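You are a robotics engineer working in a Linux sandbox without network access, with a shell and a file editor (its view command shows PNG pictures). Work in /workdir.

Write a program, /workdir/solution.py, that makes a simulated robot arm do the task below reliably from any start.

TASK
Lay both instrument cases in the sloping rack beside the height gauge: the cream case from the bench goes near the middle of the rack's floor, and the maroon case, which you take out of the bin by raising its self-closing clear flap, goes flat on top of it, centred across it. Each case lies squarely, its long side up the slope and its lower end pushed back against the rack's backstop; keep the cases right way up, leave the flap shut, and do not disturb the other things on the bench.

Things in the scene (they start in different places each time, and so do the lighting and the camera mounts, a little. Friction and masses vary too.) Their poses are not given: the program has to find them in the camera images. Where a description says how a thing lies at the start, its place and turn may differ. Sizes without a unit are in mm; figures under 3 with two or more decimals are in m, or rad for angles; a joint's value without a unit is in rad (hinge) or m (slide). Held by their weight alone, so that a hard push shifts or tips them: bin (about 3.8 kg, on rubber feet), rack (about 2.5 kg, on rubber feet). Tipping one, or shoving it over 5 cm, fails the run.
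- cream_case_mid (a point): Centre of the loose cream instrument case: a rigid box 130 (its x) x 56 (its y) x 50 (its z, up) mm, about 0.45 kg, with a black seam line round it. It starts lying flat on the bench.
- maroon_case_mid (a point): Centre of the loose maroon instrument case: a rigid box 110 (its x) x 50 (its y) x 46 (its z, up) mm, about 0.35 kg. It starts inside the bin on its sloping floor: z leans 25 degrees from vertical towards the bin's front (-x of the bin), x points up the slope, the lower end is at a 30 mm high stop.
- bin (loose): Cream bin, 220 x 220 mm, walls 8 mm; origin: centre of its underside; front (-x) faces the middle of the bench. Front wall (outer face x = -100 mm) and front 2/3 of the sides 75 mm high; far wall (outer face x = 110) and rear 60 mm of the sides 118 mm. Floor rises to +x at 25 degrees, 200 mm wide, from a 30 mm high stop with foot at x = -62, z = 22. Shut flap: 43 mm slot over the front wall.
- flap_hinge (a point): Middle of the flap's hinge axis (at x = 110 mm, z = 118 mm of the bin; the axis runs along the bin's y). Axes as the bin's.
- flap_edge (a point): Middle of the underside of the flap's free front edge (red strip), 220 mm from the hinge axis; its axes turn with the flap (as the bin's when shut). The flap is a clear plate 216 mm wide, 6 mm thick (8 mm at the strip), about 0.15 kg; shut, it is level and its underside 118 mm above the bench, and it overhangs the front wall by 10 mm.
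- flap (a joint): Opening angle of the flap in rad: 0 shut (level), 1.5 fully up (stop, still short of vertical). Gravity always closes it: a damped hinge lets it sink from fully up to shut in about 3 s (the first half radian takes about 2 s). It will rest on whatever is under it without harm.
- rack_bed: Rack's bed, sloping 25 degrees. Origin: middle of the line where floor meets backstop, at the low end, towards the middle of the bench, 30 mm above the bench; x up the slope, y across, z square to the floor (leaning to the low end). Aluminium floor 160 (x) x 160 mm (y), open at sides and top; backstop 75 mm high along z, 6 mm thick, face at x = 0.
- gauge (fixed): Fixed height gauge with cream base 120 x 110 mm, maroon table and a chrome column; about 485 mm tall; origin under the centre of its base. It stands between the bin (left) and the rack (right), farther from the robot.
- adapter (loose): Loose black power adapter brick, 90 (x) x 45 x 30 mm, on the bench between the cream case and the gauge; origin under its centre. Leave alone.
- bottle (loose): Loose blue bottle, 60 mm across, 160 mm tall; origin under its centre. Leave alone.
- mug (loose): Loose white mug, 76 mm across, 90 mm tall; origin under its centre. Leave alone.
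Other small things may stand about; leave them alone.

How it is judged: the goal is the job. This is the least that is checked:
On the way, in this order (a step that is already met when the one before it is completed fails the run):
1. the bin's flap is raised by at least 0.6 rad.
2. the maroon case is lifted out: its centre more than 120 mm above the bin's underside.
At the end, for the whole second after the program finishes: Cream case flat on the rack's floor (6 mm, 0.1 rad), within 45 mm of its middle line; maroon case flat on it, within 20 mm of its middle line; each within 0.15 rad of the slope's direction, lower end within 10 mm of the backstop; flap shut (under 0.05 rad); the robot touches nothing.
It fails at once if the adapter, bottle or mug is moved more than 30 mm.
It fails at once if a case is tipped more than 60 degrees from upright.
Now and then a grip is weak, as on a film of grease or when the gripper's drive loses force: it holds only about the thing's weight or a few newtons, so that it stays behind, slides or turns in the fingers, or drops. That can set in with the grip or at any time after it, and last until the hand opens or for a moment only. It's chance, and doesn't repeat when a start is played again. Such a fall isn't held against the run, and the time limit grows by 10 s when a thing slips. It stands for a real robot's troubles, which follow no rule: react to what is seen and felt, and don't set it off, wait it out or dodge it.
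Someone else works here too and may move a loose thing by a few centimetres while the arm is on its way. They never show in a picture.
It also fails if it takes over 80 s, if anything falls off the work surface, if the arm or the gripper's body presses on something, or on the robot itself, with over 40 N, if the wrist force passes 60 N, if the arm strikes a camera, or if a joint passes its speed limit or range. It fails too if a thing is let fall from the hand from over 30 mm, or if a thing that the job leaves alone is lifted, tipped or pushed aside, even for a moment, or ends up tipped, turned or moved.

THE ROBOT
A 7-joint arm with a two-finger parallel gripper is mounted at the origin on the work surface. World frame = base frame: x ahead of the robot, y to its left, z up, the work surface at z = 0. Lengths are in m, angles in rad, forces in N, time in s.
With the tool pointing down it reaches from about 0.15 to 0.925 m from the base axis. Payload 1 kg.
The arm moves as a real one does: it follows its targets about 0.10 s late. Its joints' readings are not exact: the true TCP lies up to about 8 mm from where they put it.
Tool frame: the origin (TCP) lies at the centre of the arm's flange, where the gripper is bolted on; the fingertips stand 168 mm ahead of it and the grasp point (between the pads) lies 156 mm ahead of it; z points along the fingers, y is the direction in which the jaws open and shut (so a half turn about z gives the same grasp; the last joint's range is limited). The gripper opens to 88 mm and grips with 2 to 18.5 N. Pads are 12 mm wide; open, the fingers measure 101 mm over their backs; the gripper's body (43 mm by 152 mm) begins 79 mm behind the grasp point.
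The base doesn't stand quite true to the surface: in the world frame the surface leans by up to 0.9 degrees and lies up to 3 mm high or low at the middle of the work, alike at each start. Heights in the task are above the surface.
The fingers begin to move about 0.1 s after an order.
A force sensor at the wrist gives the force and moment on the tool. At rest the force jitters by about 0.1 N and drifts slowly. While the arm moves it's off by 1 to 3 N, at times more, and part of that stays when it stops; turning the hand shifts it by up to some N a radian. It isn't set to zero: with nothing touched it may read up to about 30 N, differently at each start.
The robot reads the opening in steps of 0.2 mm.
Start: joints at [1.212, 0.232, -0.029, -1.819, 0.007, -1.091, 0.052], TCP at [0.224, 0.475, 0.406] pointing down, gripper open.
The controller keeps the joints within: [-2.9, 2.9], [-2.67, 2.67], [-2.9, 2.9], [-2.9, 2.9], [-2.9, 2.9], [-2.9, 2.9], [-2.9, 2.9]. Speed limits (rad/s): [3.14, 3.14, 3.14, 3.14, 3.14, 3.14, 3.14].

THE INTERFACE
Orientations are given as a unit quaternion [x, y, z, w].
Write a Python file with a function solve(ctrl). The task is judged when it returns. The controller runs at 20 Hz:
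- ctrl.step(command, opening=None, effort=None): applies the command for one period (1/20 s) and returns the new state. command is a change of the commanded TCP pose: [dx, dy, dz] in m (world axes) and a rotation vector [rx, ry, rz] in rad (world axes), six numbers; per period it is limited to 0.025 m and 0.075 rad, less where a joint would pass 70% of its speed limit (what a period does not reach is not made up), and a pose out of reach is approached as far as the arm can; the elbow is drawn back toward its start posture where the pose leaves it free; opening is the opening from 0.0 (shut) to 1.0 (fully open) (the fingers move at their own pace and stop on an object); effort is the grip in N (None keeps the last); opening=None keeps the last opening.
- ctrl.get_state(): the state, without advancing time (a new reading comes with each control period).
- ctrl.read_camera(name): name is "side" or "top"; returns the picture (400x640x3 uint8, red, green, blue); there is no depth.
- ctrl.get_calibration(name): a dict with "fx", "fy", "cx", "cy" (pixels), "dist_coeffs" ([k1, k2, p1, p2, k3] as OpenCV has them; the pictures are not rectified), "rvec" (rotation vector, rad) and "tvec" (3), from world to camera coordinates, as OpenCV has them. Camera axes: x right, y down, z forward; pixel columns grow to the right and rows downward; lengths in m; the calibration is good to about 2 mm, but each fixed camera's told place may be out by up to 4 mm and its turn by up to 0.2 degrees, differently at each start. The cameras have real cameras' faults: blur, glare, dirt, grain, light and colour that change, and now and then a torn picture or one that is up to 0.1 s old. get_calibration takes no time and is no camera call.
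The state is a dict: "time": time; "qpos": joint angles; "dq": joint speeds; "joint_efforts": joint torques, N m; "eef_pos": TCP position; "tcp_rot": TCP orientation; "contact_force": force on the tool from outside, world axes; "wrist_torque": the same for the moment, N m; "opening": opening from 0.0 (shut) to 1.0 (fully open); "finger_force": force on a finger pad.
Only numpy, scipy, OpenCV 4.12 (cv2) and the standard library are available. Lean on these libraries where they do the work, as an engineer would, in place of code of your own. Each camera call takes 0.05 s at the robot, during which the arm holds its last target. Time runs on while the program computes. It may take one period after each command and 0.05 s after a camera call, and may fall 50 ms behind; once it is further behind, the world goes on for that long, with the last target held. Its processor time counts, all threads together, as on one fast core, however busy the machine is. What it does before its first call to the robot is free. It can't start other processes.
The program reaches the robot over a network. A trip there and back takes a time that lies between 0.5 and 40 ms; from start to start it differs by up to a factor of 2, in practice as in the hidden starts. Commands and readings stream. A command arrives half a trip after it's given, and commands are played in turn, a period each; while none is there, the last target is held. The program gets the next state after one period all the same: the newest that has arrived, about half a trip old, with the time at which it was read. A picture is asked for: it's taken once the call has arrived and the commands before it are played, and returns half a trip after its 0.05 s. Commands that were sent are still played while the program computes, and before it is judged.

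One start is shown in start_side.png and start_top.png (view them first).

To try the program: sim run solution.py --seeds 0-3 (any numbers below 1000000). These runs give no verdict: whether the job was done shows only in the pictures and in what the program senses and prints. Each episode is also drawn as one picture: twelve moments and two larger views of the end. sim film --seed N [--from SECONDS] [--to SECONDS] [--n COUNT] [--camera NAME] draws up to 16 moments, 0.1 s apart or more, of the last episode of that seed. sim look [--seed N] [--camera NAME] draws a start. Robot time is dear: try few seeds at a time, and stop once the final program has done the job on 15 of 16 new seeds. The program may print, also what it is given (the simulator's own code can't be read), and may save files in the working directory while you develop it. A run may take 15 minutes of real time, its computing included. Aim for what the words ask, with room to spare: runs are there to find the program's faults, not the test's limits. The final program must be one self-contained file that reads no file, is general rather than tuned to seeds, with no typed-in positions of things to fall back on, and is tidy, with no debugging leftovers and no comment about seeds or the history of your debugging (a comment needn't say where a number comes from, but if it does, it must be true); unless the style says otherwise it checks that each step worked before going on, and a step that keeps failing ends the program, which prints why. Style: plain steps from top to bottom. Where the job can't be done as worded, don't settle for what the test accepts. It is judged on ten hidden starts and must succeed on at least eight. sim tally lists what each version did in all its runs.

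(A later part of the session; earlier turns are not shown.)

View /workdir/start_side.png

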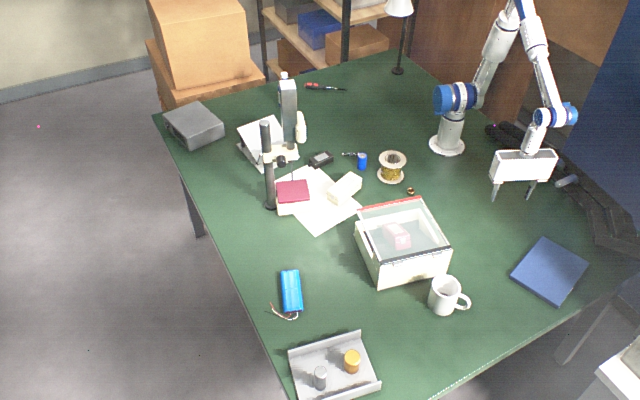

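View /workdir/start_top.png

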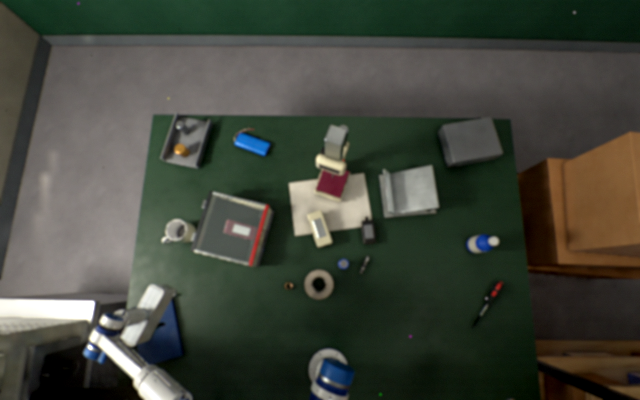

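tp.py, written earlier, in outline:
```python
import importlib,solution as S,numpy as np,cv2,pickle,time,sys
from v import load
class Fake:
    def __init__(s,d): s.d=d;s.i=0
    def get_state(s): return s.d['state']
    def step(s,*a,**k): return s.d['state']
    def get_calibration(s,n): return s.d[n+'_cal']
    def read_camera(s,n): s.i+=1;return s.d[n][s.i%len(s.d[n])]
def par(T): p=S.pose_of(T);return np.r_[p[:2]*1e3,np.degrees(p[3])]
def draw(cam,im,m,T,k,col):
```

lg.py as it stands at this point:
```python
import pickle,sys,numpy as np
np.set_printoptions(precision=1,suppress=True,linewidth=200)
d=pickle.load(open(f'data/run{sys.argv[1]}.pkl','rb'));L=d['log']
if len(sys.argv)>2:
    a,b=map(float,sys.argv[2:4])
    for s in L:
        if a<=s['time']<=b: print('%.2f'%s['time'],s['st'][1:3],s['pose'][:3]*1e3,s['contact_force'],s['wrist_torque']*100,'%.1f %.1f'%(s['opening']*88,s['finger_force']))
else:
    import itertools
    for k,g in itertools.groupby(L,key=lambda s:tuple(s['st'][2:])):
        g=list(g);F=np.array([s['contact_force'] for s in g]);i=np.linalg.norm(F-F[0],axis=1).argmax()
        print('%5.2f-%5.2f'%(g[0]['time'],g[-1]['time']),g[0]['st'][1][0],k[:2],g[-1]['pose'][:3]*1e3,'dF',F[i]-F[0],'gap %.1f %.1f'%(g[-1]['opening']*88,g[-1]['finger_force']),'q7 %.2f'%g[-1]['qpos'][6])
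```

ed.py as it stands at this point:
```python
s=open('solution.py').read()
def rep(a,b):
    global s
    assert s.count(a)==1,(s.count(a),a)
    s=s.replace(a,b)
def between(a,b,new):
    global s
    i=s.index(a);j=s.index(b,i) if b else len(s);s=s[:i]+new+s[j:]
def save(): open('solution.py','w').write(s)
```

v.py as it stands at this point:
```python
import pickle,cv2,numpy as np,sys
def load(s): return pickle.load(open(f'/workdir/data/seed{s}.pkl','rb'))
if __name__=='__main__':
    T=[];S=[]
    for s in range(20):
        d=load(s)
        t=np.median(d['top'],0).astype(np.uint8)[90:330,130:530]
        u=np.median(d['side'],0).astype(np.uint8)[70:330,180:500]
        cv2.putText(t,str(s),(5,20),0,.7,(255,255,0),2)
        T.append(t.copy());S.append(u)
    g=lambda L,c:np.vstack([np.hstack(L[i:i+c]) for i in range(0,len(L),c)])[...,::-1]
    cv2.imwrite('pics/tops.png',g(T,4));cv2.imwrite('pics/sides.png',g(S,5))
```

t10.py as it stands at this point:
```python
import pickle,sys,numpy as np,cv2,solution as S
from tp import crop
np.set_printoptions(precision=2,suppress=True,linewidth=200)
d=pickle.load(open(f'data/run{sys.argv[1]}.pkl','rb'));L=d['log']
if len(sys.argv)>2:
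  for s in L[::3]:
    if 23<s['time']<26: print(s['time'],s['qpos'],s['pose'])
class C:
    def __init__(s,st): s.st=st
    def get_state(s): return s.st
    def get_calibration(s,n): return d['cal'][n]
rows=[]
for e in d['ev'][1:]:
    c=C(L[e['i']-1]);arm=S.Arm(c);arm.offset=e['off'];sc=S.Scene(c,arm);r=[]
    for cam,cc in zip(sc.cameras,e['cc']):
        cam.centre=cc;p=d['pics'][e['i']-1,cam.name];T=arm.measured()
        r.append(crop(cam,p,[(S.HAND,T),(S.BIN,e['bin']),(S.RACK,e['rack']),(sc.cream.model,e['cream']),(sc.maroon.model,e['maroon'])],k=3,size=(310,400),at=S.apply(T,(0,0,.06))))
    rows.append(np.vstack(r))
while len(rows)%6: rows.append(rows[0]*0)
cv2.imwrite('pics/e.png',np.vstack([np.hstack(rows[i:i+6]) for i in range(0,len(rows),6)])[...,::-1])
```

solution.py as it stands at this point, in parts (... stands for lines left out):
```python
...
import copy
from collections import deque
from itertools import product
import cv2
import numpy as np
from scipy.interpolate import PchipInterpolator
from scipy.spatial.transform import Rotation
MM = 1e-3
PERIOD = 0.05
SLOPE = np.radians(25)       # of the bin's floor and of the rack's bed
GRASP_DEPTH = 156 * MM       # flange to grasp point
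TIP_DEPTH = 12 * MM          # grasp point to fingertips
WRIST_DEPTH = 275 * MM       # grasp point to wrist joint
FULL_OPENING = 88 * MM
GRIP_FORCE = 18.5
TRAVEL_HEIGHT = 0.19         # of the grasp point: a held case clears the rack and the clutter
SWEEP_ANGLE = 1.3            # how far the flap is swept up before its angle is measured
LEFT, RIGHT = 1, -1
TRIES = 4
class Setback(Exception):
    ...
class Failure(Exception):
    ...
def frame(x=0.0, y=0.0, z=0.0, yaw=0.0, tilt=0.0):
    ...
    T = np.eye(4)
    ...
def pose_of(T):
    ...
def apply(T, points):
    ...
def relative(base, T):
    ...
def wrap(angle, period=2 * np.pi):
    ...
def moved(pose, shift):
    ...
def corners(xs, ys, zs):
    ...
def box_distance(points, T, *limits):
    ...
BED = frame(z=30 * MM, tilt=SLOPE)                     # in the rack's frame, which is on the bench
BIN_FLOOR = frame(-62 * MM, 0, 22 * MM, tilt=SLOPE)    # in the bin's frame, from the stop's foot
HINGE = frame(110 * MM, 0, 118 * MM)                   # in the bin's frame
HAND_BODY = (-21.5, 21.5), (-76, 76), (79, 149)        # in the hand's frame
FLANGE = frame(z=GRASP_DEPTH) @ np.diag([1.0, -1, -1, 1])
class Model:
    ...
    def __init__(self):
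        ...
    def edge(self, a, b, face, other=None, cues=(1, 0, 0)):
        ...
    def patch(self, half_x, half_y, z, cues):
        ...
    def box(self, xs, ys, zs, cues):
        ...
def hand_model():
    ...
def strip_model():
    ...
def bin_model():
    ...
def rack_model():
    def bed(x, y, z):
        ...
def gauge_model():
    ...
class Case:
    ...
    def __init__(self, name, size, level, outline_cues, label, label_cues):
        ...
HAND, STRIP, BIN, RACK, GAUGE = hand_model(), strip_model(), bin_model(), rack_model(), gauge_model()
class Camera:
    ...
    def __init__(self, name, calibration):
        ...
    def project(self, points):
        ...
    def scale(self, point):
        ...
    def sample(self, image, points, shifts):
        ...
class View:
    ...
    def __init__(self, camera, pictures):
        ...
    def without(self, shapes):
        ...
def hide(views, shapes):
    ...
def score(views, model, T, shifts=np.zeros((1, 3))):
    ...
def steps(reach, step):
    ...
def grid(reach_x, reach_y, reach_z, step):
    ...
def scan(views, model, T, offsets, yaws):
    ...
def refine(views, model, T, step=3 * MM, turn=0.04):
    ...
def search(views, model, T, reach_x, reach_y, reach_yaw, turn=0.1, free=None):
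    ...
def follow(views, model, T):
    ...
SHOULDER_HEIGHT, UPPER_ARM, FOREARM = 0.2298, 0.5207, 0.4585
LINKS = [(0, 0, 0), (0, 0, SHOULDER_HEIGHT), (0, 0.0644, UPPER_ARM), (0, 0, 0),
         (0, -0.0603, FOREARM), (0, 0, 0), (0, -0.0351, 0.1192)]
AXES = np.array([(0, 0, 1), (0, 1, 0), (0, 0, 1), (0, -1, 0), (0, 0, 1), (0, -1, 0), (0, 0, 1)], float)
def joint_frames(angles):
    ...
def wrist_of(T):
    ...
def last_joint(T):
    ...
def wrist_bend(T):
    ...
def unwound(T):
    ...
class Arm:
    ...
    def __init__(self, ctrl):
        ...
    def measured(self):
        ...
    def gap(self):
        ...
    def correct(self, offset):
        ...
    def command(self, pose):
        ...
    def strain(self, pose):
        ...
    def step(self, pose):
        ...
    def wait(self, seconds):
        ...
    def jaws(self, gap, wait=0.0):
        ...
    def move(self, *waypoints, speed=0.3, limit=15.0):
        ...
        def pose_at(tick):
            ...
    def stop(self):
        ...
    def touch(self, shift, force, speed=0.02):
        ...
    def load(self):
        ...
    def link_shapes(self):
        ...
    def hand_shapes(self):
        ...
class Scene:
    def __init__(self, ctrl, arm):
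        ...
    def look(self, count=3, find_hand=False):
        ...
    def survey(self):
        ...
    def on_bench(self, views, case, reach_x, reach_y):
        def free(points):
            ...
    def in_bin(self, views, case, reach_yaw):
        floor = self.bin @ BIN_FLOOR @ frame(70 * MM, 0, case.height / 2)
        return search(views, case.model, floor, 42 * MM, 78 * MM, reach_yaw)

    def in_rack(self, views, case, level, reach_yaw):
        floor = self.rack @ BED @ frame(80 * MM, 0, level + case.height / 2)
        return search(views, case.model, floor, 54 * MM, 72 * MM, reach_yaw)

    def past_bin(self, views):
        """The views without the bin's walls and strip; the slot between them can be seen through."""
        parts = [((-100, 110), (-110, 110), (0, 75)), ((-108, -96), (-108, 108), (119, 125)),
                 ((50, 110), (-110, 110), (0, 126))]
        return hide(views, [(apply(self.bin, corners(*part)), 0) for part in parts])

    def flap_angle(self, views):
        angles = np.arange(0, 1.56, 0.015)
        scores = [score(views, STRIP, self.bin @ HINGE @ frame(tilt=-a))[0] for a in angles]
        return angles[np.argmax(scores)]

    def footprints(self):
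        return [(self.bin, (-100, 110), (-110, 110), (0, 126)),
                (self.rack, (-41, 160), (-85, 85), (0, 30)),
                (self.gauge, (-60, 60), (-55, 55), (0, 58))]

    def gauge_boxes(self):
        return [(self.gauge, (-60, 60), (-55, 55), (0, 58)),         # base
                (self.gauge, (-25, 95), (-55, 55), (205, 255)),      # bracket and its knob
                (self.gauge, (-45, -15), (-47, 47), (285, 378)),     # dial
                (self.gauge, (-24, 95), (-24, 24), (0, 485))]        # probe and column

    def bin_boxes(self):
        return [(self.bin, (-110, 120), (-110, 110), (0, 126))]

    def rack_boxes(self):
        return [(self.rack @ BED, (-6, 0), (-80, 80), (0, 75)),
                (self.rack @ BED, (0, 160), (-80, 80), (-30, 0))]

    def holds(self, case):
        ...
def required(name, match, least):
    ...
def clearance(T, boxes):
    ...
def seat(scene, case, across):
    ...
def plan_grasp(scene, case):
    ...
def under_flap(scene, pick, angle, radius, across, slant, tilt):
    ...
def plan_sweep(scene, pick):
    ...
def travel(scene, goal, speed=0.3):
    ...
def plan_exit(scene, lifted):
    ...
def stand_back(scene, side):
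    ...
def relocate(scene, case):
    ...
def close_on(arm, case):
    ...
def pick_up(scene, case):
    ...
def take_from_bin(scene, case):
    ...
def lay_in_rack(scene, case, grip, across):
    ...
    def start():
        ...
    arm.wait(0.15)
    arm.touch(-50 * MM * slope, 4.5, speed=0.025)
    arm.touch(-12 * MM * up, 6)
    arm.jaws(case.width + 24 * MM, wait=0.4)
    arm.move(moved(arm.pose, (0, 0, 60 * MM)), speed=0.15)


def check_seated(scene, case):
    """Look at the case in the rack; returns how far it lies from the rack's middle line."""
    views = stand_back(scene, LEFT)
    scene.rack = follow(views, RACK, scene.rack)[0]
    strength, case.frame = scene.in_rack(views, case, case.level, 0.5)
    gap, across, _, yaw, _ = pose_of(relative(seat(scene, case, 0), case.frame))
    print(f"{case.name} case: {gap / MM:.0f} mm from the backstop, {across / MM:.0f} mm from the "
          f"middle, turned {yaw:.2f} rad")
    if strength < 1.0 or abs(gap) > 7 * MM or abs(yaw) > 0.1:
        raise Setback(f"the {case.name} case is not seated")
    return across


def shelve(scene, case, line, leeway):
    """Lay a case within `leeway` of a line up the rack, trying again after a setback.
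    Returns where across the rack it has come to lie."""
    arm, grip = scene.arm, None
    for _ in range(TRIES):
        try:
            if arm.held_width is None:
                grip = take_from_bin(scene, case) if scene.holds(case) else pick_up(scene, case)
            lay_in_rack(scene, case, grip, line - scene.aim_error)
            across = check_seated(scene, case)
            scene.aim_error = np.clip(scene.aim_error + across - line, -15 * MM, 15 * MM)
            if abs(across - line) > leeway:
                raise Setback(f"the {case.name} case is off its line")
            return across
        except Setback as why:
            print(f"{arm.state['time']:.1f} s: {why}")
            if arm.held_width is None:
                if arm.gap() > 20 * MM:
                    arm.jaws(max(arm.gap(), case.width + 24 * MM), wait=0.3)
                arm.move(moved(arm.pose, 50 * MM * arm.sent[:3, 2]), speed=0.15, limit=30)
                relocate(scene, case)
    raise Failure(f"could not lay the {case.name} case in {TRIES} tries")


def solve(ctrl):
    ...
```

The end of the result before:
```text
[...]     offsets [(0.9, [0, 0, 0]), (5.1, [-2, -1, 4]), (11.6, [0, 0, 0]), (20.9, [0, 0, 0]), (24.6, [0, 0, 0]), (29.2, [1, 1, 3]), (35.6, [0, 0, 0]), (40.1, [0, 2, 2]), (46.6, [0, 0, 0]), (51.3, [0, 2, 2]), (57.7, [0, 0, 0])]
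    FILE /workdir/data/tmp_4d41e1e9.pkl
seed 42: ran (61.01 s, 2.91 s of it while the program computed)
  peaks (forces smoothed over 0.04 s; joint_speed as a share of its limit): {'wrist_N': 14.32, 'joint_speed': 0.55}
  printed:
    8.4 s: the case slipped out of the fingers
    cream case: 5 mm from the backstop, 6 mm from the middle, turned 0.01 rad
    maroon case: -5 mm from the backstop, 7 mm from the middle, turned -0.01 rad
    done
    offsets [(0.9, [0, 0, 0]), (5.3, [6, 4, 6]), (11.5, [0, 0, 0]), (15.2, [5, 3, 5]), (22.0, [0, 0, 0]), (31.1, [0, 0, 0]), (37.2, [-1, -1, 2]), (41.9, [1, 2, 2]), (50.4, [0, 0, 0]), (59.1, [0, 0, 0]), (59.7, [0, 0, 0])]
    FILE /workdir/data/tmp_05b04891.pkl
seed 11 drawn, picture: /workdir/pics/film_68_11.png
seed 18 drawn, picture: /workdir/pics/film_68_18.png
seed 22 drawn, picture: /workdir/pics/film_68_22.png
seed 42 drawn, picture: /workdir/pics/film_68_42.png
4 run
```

```bash
cd /workdir; cat > rp.py <<'E'
import pickle,sys,numpy as np,cv2,solution as S
from tp import crop
np.set_printoptions(precision=2,suppress=True,linewidth=200)
class C:
    def __init__(s,d,i): s.d=d;s.i=i
    def get_state(s): return s.d['log'][s.i-1]
    def step(s,*a,**k): return s.get_state()
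    def get_calibration(s,n): return s.d['cal'][n]
    def read_camera(s,n): return s.d['pics'][s.i-1,n]
def replay(d,e,**k):
    c=C(d,e['i']);sc=S.Scene(c,S.Arm(c))
    for cam,cc in zip(sc.cameras,e['cc']): cam.centre=cc
    sc.bin,sc.rack,sc.gauge,sc.cream.frame,sc.maroon.frame=e['bin'],e['rack'],e['gauge'],e['cream'],e['maroon']
    return sc,sc.look(1,**k)
def where(d,e): return [n for n,_ in d['log'][e['i']-1]['st']]
def run(s): return pickle.load(open(f'data/run{s}.pkl','rb'))
if __name__=='__main__':
    cols=[]
    for s in sys.argv[1:]:
        d=run(s);e=[e for e in d['ev'] if 'check_seated' in where(d,e)][0];sc,V=replay(d,e)
        T=S.seat(sc,sc.cream,0)
        cols.append(np.vstack([crop(cam,d['pics'][e['i']-1,cam.name],it,k=5,size=(380,380),at=T[:3,3]) for cam in sc.cameras for it in([],[(S.RACK,sc.rack),(sc.cream.model,T)])]))
    cv2.imwrite('pics/e.png',np.hstack(cols)[...,::-1])
E
python3 rp.py 11 18 22 42 13
```

View /workdir/pics/e.png

View /workdir/pics/film_68_18.png

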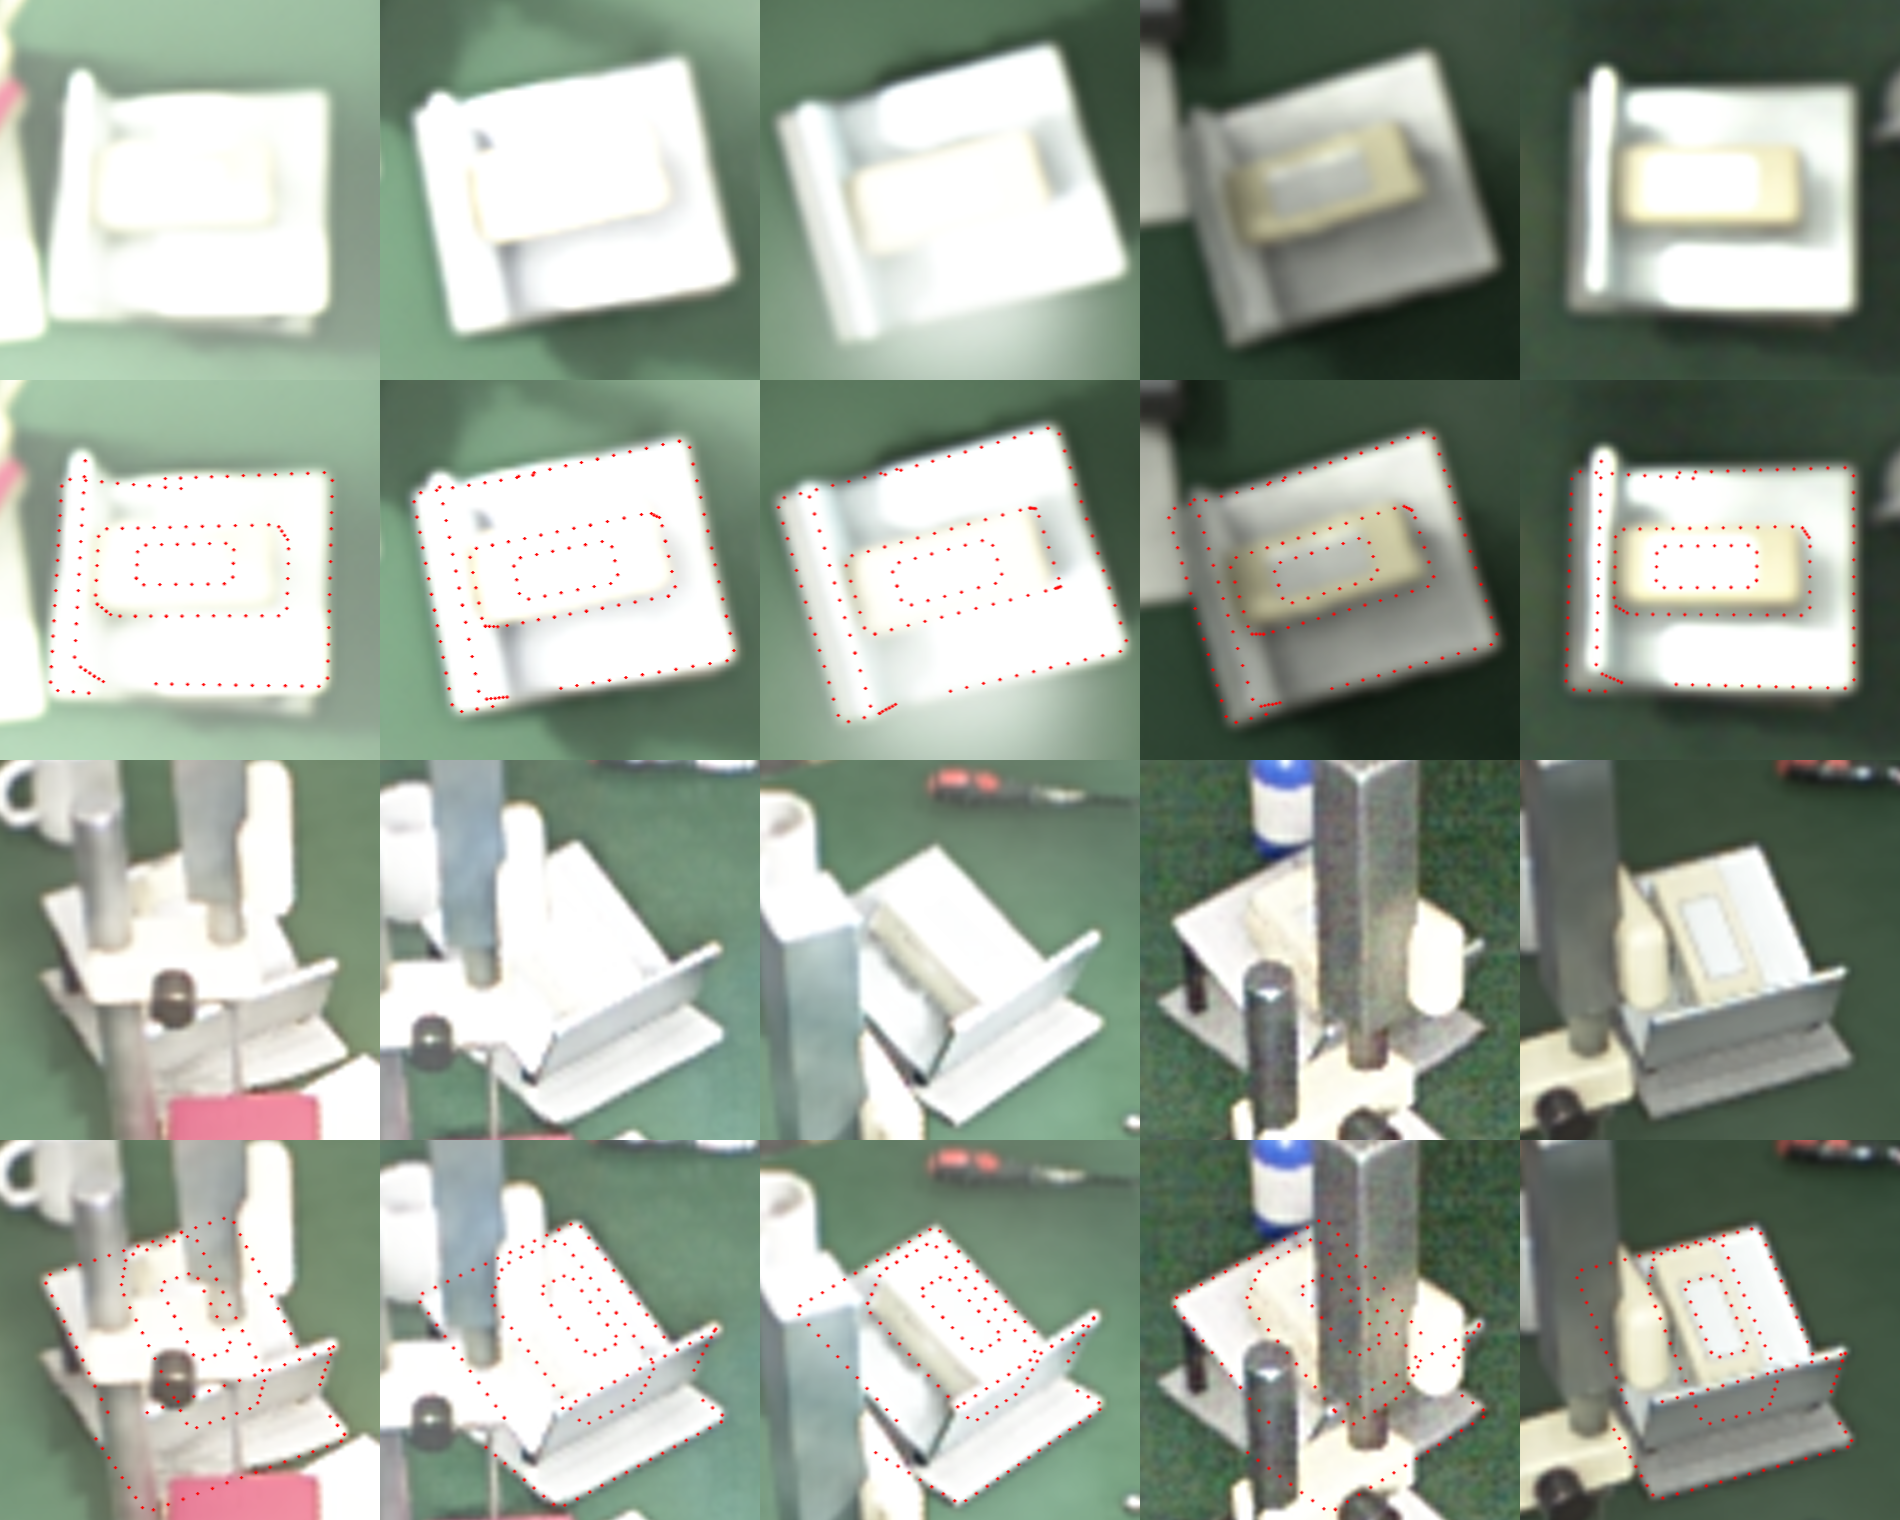

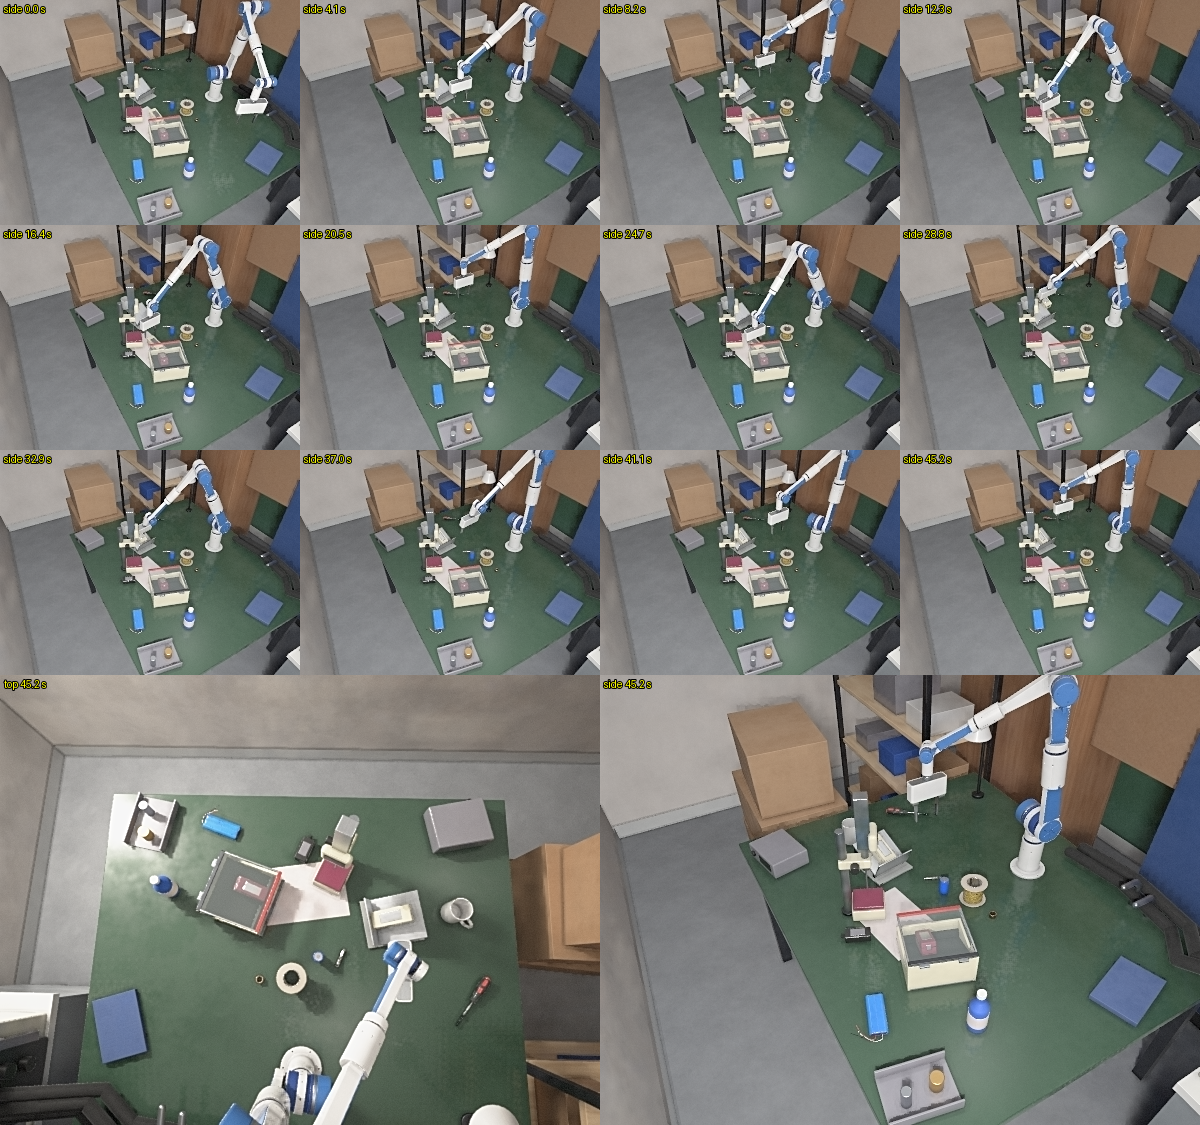

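```bash
cd /workdir; python3 lg.py 18 12.2 15.5 | cut -c1-6,38-; python3 lg.py 42 7.2 8.5| cut -c1-6,38-; python3 t10.py 18
```

View /workdir/pics/e.png

```text
12.24 [562.1 -42.9  31. ] [-3.1 -5.9  0.2] [-1.8  0.6  5.1] 75.8 0.0
12.29 [562.1 -42.9  31. ] [-2.3 -5.5 -0.6] [  1.3 -27.1   2.4] 68.5 0.9
12.34 [562.1 -42.9  31. ] [-3.2 -5.5  0.5] [-1.5 -7.5  3.8] 59.8 0.2
12.39 [562.1 -42.9  31. ] [-3.8 -5.4  1.7] [ 1.1 -2.3  5.6] 57.9 18.0
12.44 [562.1 -42.9  31. ] [-4.1 -5.4  2.3] [4.4 2.9 4.8] 57.9 18.1
12.49 [562.1 -42.9  31. ] [-4.  -5.3  2.6] [ 3.8 -0.   4.9] 57.9 18.1
12.54 [562.1 -42.9  31. ] [-4.  -5.5  2.5] [ 2.3 -1.   4.6] 57.9 18.1
12.59 )] [562.1 -42.9  31. ] [-3.7 -5.4  2.7] [ 4.1 -0.4  4. ] 57.9 18.1
12.64 )] [562.1 -42.9  31.2] [-3.8 -5.3  2.6] [ 3.  -3.2  3.9] 57.9 18.1
12.69 )] [562.1 -42.9  31.9] [-3.1 -5.3 -1.5] [ -1.9 -16.9  -0.6] 57.9 18.2
12.74 )] [562.1 -42.9  33.5] [-3.3 -5.7 -2.7] [ -4.1 -11.5   0.6] 57.9 18.1
12.79 )] [562.1 -42.9  36.3] [-2.9 -5.8 -3.3] [-9.3 -4.5  2.9] 57.9 18.1
12.84 )] [562.1 -42.9  40.1] [-2.4 -6.2 -4.3] [-19.9   1.1   4.3] 57.9 18.1
12.89 )] [562.1 -42.9  44.3] [-2.7 -6.2 -4. ] [-21.1   1.6   6.4] 57.9 18.0
12.94 )] [562.1 -42.9  48.8] [-4.1 -5.3 -3.6] [-22.6   6.6   6. ] 57.6 18.0
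12.99 )] [562.1 -42.9  53.2] [-3.7 -5.8 -2.9] [-19.4   2.5   6.3] 57.6 18.1
13.04 )] [562.1 -42.9  57.7] [-3.6 -6.1 -3.1] [-20.3   1.    4. ] 57.4 18.1
13.09 )] [562.1 -42.9  61.9] [-3.4 -5.4 -3.2] [-22.2  -0.9   3.7] 57.2 18.1
13.14 )] [562.1 -42.9  65.7] [-3.5 -5.7 -3.3] [-18.    1.2   4.7] 57.2 18.1
13.19 )] [562.1 -42.9  68.5] [-2.4 -5.8 -3.3] [-18.3   1.5   5. ] 57.2 18.1
13.24 )] [562.1 -42.9  70.1] [-2.7 -6.  -2.9] [-19.2   1.    4.9] 57.0 18.1
13.29 )] [562.1 -42.9  70.8] [-3.1 -5.7 -3.2] [-19.2   1.1   4.4] 57.0 18.1
13.34 )] [562.1 -42.9  71. ] [-3.1 -5.5 -3.3] [-16.7  -1.3   2.8] 57.0 18.1
13.39 )] [562.1 -42.9  71. ] [-3.3 -5.7 -3.4] [-20.6  -0.6   3.4] 57.0 18.1
13.44 )] [562.1 -42.9  71. ] [-3.3 -5.5 -3.6] [-18.3  -0.3   3.2] 57.0 18.1
13.49 )] [562.1 -42.9  71. ] [-3.3 -5.6 -3.3] [-19.1  -0.    4.1] 57.0 18.1
13.54 9)] [562.1 -42.9  71. ] [-3.4 -5.8 -3.3] [-17.4   0.6   4.3] 57.0 18.1
13.59 9)] [562.1 -42.9  69.5] [-3.9 -5.5 -2.9] [-16.9   9.2   5. ] 57.0 18.1
13.64 9)] [562.1 -42.9  68.1] [-3.6 -5.7 -2.3] [-18.1   6.7   6.4] 57.0 18.1
13.69 9)] [562.1 -42.9  66.6] [-3.5 -5.7 -2.1] [-14.    9.    5.8] 57.0 18.1
13.74 9)] [562.1 -42.9  65.2] [-3.8 -6.1 -1.5] [-9.6  9.   7.4] 57.0 18.1
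13.79 9)] [562.1 -42.9  63.7] [-3.3 -5.9 -1.1] [-5.4  8.6  6.6] 57.0 18.1
13.84 9)] [562.1 -42.9  62.3] [-3.6 -6.1 -0.8] [-5.   7.1  4.7] 57.0 18.2
13.89 9)] [562.1 -42.9  60.8] [-3.  -5.9 -0.3] [-2.2  4.4  3.6] 57.0 18.2
13.94 9)] [562.1 -42.9  59.4] [-2.9 -6.  -0.4] [-1.8  3.9  3.4] 57.0 18.2
13.99 9)] [562.1 -42.9  57.9] [-2.8 -6.2 -0.3] [-1.6  3.9  5. ] 57.0 18.2
14.04 9)] [562.1 -42.9  56.5] [-3.2 -6.2 -0. ] [0.4 4.9 3. ] 57.0 18.2
14.09 9)] [562.1 -42.9  55. ] [-2.9 -7.2  0.3] [2.8 2.5 3.6] 57.0 18.2
14.14 9)] [562.1 -42.9  53.6] [-3.  -6.3  0.3] [3.4 3.6 4.8] 57.0 18.3
14.19 9)] [562.1 -42.9  52.1] [-2.8 -6.8  0.1] [3.9 4.4 4.6] 56.8 18.3
14.24 9)] [562.1 -42.9  50.7] [-2.8 -6.5 -0. ] [3.2 3.5 3.1] 56.8 18.3
14.29 9)] [562.1 -42.9  49.2] [-3.  -6.3  0.1] [3.9 2.4 2.3] 56.8 18.3
14.34 9)] [562.1 -42.9  47.8] [-2.9 -6.5  0.2] [1.  2.  1.5] 56.8 18.3
14.39 9)] [562.1 -42.9  46.3] [-2.8 -6.5  0. ] [ 3.5 -1.3 -0. ] 56.8 18.4
14.44 9)] [562.1 -42.9  44.9] [-2.7 -6.1  0.3] [ 8.1 -0.1  2.6] 56.8 18.3
14.49 9)] [562.1 -42.9  43.4] [-2.8 -6.4  0.3] [6.1 2.3 1.1] 56.8 18.3
14.54 9)] [562.1 -42.9  42. ] [-2.4 -6.5  0.4] [6.3 0.9 3.1] 56.8 18.3
14.59 9)] [562.1 -42.9  40.5] [-2.9 -6.3  0.4] [ 6.7 -2.2  1.8] 56.6 18.3
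14.64 9)] [562.1 -42.9  39.1] [-3.1 -6.   0.5] [ 2.2 -7.5  0.3] 56.6 18.4
14.69 9)] [562.1 -42.9  37.6] [-3.2 -6.4 -0.1] [  9.8 -13.1   0.3] 56.6 18.4
14.74 9)] [562.1 -42.9  36.2] [-3.5 -6.5 -0.3] [  8.6 -11.4   1.1] 56.6 18.4
14.79 9)] [562.1 -42.9  34.7] [-3.2 -5.9  0.1] [  8.8 -13.9   0.4] 56.6 18.4
14.84 9)] [562.1 -42.9  33.3] [-2.8 -6.1  0.4] [ 10.4 -15.3  -0.5] 56.6 18.4
14.89 9)] [562.1 -42.9  31.8] [-2.8 -6.2  0.1] [  9.8 -14.    0.8] 56.6 18.4
14.94 9)] [562.1 -42.9  30.4] [-2.5 -6.2  0.1] [  9.7 -16.2  -1. ] 56.6 18.4
14.99 9)] [562.1 -42.9  28.9] [-5.7 -5.7 13.5] [20.5  8.1  3.6] 56.3 18.3
15.04  [562.1 -42.9  27.5] [-7.1 -5.6 15.7] [26.8 29.6 12.5] 56.3 18.2
15.09 [562.3 -43.1  30.3] [-6.1 -5.7 12.6] [21.6 19.  11.8] 56.3 18.2
15.14 [562.3 -43.1  30.3] [-5.2 -5.4  9.6] [20.5  8.7 10.1] 56.3 18.2
15.19 [562.3 -43.1  30.3] [-3.2 -5.7  0.7] [-4.   2.1  4.7] 60.5 0.0
15.24 [562.3 -43.1  30.3] [-3.4 -5.7  0.5] [-2.4  3.8  5.1] 68.0 0.0
15.29 [562.3 -43.1  30.3] [-3.1 -5.5  0.5] [-2.3  1.   4.5] 75.4 0.0
15.34 [562.3 -43.1  30.3] [-3.  -5.8  0.4] [-2.6  1.6  5.8] 78.4 0.0
15.39 [562.3 -43.1  30.3] [-3.2 -5.7  0.4] [-1.8  1.2  5.1] 79.5 0.0
15.44 [562.3 -43.1  30.3] [-3.2 -5.7  0.5] [-2.4  1.5  4.7] 79.7 0.0
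15.49 [562.3 -43.1  30.3] [-3.4 -5.7  0.5] [-2.   0.4  5.1] 80.0 0.0
7.24 [477.6 -60.5  31. ] [-4.3 -4.7  1.5] [ -8.3  -3.3 -29.9] 80.0 0.0
7.29 [477.6 -60.5  31. ] [-4.2 -4.4  1.7] [ -7.9  -3.3 -29.4] 80.0 0.0
7.34 [477.6 -60.5  31. ] [-4.3 -4.6  1.5] [ -7.3  -3.9 -29.7] 75.8 0.0
7.39 [477.6 -60.5  31. ] [-4.4 -4.6  1.7] [ -8.   -4.  -28.5] 68.5 0.0
7.44 [477.6 -60.5  31. ] [-4.5 -4.6  1.8] [ -7.4  -3.5 -28.1] 59.8 0.0
7.49 [477.6 -60.5  31. ] [-4.2 -4.8  0.3] [-15.5  -8.4 -30.1] 55.9 18.5
7.54 [477.6 -60.5  31. ] [-4.1 -4.8 -0.2] [-16.2 -11.7 -28.7] 55.9 18.5
7.59 [477.6 -60.5  31. ] [-4.  -4.7 -0.4] [-18.  -10.1 -28.7] 55.9 18.5
7.64 [477.6 -60.5  31. ] [-4.  -4.9 -0.6] [-17.2 -10.2 -28.6] 55.9 18.5
7.69 [] [477.6 -60.5  31. ] [-4.5 -4.8  0.7] [-20.1  -2.7 -32. ] 55.9 16.5
7.74 [] [477.6 -60.5  31.2] [-4.7 -4.8  0.3] [-19.   -2.6 -31.7] 55.9 16.0
7.79 [] [477.6 -60.5  31.9] [-4.7 -5.1 -0.3] [-17.   -3.7 -31.3] 55.9 15.9
7.84 [] [477.6 -60.5  33.5] [-4.5 -5.3 -0. ] [-21.2  -8.7 -30.8] 55.9 15.9
7.89 [] [477.6 -60.5  36.3] [-4.3 -4.9 -0.3] [-25.3  -9.2 -29.1] 55.9 15.9
7.94 [] [477.6 -60.5  40.1] [-5.  -5.5 -0.1] [-26.3  -6.9 -30.6] 55.9 15.9
7.99 [] [477.6 -60.5  44.3] [-6.1 -5.7 -0.3] [-23.6  -4.4 -30.8] 55.9 15.9
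8.04 [] [477.6 -60.5  48.8] [-5.2 -5.5 -0.2] [-16.2  -3.6 -30. ] 55.9 15.9
8.09 [] [477.6 -60.5  53.2] [-5.2 -4.8 -0.3] [ -7.9  -2.4 -29.2] 55.9 15.9
8.14 [] [477.6 -60.5  57.7] [-5.7 -4.4 -0.5] [ -4.9   0.  -28.6] 55.7 15.9
8.19 [] [477.6 -60.5  61.9] [-5.1 -4.6 -0.2] [ -2.7  -0.6 -30.3] 55.7 15.9
8.24 [] [477.6 -60.5  65.7] [-5.1 -3.6 -0.1] [  0.2   1.5 -30. ] 55.7 15.9
8.29 [] [477.6 -60.5  68.5] [-4.9 -4.5  0.1] [  3.6   1.2 -31.3] 55.3 15.9
8.34 [] [477.6 -60.5  70.1] [-6.2 -4.  12.3] [ 46.5  20.6 -30.2] 53.1 16.7
8.39 [] [477.6 -60.5  70.8] [-4.  -4.9  1. ] [ -4.7  -3.7 -30.3] 34.5 0.0
8.44 [477.6 -60.5  71. ] [-4.7 -4.5  1.5] [ -7.   -1.8 -30.6] 15.8 0.0
8.49 [477.6 -60.5  71. ] [-4.9 -4.6  1.3] [ -6.5  -1.3 -30.1] 5.6 0.0
```

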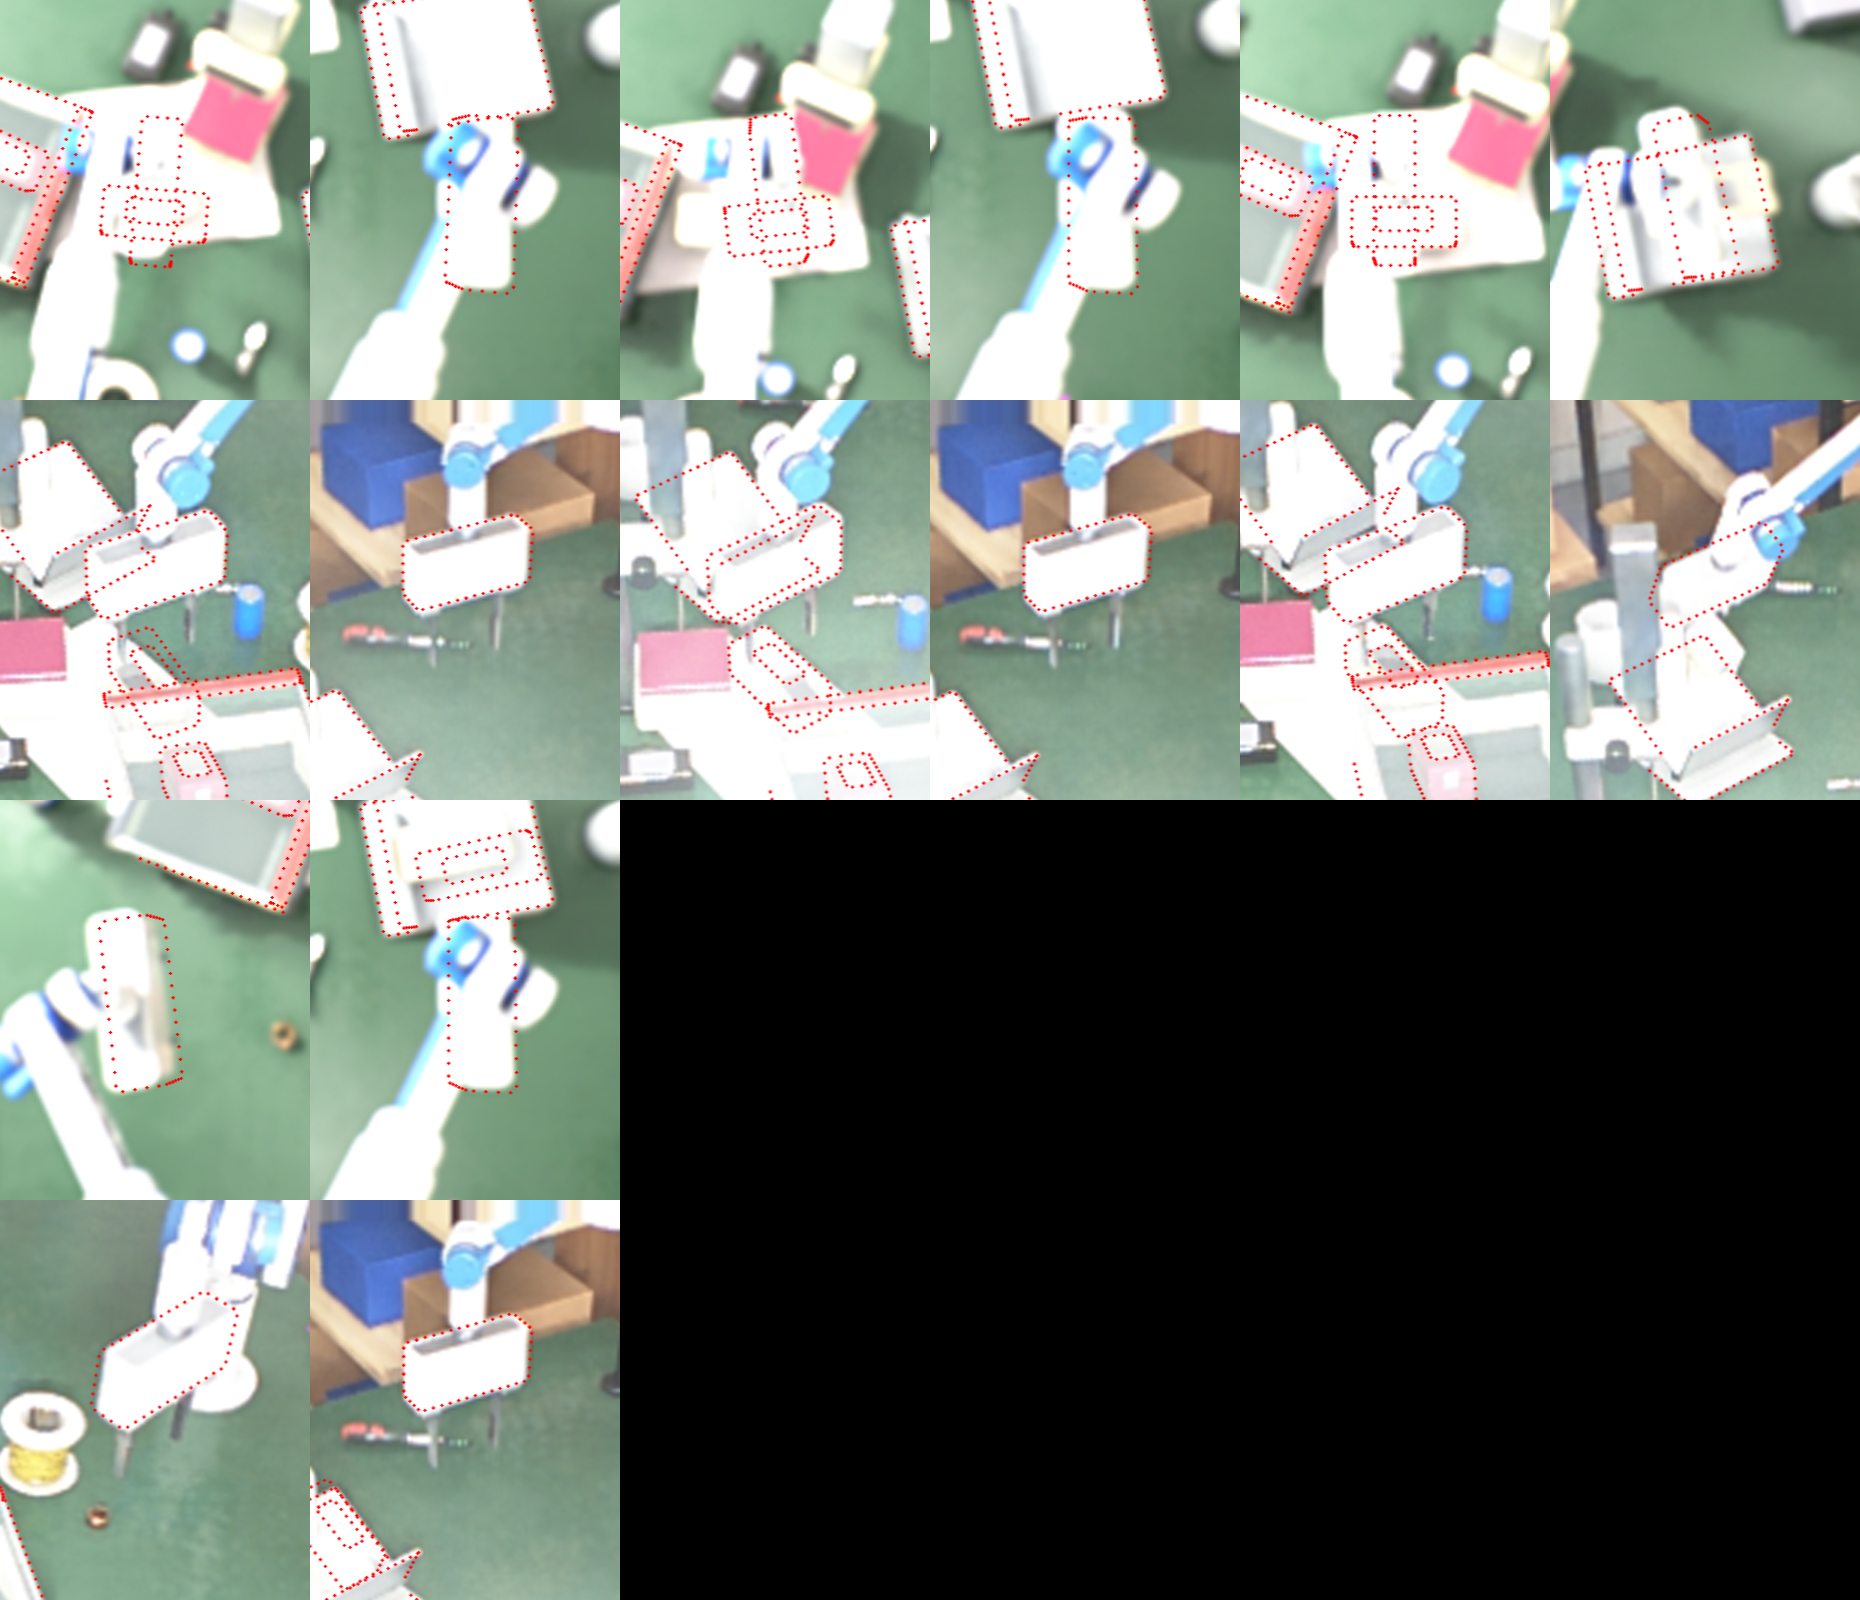

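```bash
cd /workdir; python3 - <<'E'
from ed import *
between("    def gauge_boxes","    def bin_boxes",'''    def gauge_boxes(self):
        return [(self.gauge, (-60, 60), (-55, 55), (0, 58)),         # base
                (self.gauge, (58, 95), (-18, 18), (0, 350)),         # column
                (self.gauge, (-25, 95), (-27, 27), (212, 255)),      # bracket
                (self.gauge, (20, 55), (-55, 55), (215, 250)),       # its knob
                (self.gauge, (-45, -15), (-47, 47), (285, 378)),     # dial
                (self.gauge, (-24, 24), (-24, 24), (255, 485))]      # probe's housing

''')
between("    def past_bin","    def flap_angle",'''    def past_bin(self, views):
        """The views without the gauge and the bin; the slot under the flap can be seen through."""
        boxes = self.gauge_boxes() + [(self.bin, (-100, 110), (-110, 110), (0, 75)),
                                      (self.bin, (-108, -96), (-108, 108), (119, 125)),
                                      (self.bin, (50, 110), (-110, 110), (0, 126))]
        return hide(views, [(apply(T, corners(*limits)), 0) for T, *limits in boxes])

''')
save()
E
cat > tune.py <<'E'
import solution as S,numpy as np,cv2,pickle,sys
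from tp import Fake
from v import load
import rp
from multiprocessing import Pool
cv2.setNumThreads(1)
np.set_printoptions(precision=2,suppress=True,linewidth=220)
def model(ob,oy,lb,ly,seam):
    c=S.Case('c',(130,56,50),0,(ob,oy,0),(70,30),(-lb,-ly,0));c.model.pale=S.corners((-55,-42,42,55),(-18,0,18),(25,))
    if seam:
        m=c.model
        for a,b,f in(((-65,-28),(65,-28),(0,-1,0)),((65,28),(-65,28),(0,1,0))):
            m.edge((*a,seam[1]+2.5),(*b,seam[1]+2.5),f,cues=(seam[0],0,0));m.edge((*b,seam[1]-2.5),(*a,seam[1]-2.5),f,cues=(seam[0],0,0))
    return c.model
P=eval(sys.argv[1]);M=[model(*p) for p in P]
def margins(sc,V,T):
    V=sc.past_bin(V);out=[]
    mid=S.frame(*T[:3,3]);offs=S.grid(.09,.11,0,.006)
    free=np.min([S.box_distance(S.apply(mid,offs),*b) for b in sc.footprints()],0)>.02;offs=offs[free]
    yaws=S.steps(1.6,.1);y0=S.pose_of(T)[3]
    near=(np.abs(S.wrap(yaws-y0,np.pi))<.25)[:,None]&((np.abs(offs@T[:3,0])<.02)&(np.abs(offs@T[:3,1])<.01))[None]
    for m in M:
        s=S.scan(V,m,mid,offs,yaws);t=S.refine(V,m,T,.002,.02)[0];s[near]=-9;f=[]
        for k in np.argsort(-s.ravel())[:3]:
            i,j=np.unravel_index(k,s.shape);f.append(S.refine(V,m,mid@S.frame(*offs[j],yaws[i]),.001,.015)[0])
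        out.append(max(f)/max(t,1e-3))
    return out
def job(s):
    if s==60:
        d=rp.run(18);T=d['ev'][5]['cream'];o=[]
        sc,V=rp.replay(d,d['ev'][4]);a=margins(sc,V,T);return [a,a,margins(sc,V[1:],T)]
    d=load(s);c=Fake(d);sc=S.Scene(c,S.Arm(c));sc.survey();T=sc.cream.frame
    V=sc.look(5);a=margins(sc,V,T);b=margins(sc,V[1:],T)
    for n in('top','side'):
        g=min(175 if n=='top' else 150,1.6*np.median(d[n][0][150:280,220:440]))/np.median(d[n][0][150:280,220:440]);g=max(g,1.05)
        d[n]=[np.clip(x*g,0,255).astype(np.uint8) for x in d[n]]
    return [a,margins(sc,sc.look(5),T),b]
if __name__=='__main__':
    R=np.array(Pool(4).map(job,range(61)))
    for k,p in enumerate(P):
        print(p,*['| mean %.2f >.9:%d >1:%d max %.2f'%(R[:,i,k].mean(),(R[:,i,k]>.9).sum(),(R[:,i,k]>1).sum(),R[:,i,k].max()) for i in range(3)],R[60,0,k].round(2))
E
export OMP_NUM_THREADS=1 OPENBLAS_NUM_THREADS=1; time python3 tune.py "[(.7,.5,1,.7,0),(.7,.5,1.6,.7,0),(.5,.5,1.6,.7,0),(.5,.8,1.6,1,0),(.5,.3,1.6,.5,0),(.5,.5,2.4,1,0),(.5,.5,1.6,.7,(.4,4)),(.5,.5,1.6,.7,(.4,0))]"
```

```text
(0.7, 0.5, 1, 0.7, 0) | mean 0.58 >.9:0 >1:0 max 0.79 | mean 0.65 >.9:5 >1:2 max 1.63 | mean 0.59 >.9:2 >1:1 max 1.10 0.72
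(0.7, 0.5, 1.6, 0.7, 0) | mean 0.57 >.9:0 >1:0 max 0.74 | mean 0.64 >.9:5 >1:3 max 1.92 | mean 0.59 >.9:1 >1:1 max 1.57 0.71
(0.5, 0.5, 1.6, 0.7, 0) | mean 0.57 >.9:0 >1:0 max 0.82 | mean 0.69 >.9:7 >1:5 max 2.25 | mean 0.60 >.9:1 >1:1 max 1.71 0.72
(0.5, 0.8, 1.6, 1, 0) | mean 0.61 >.9:1 >1:0 max 0.91 | mean 0.75 >.9:10 >1:7 max 2.06 | mean 0.61 >.9:1 >1:1 max 1.29 0.74
(0.5, 0.3, 1.6, 0.5, 0) | mean 0.56 >.9:1 >1:0 max 0.93 | mean 0.66 >.9:6 >1:4 max 2.36 | mean 0.60 >.9:1 >1:1 max 2.06 0.71
(0.5, 0.5, 2.4, 1, 0) | mean 0.58 >.9:1 >1:0 max 0.98 | mean 0.77 >.9:14 >1:11 max 2.94 | mean 0.61 >.9:1 >1:1 max 1.98 0.72
(0.5, 0.5, 1.6, 0.7, (0.4, 4)) | mean 0.58 >.9:0 >1:0 max 0.81 | mean 0.67 >.9:7 >1:5 max 1.55 | mean 0.60 >.9:1 >1:1 max 1.54 0.74
(0.5, 0.5, 1.6, 0.7, (0.4, 0)) | mean 0.58 >.9:0 >1:0 max 0.84 | mean 0.68 >.9:7 >1:5 max 1.65 | mean 0.61 >.9:1 >1:1 max 1.58 0.74

real	0m55.847s
user	3m24.971s
sys	0m2.286s
```

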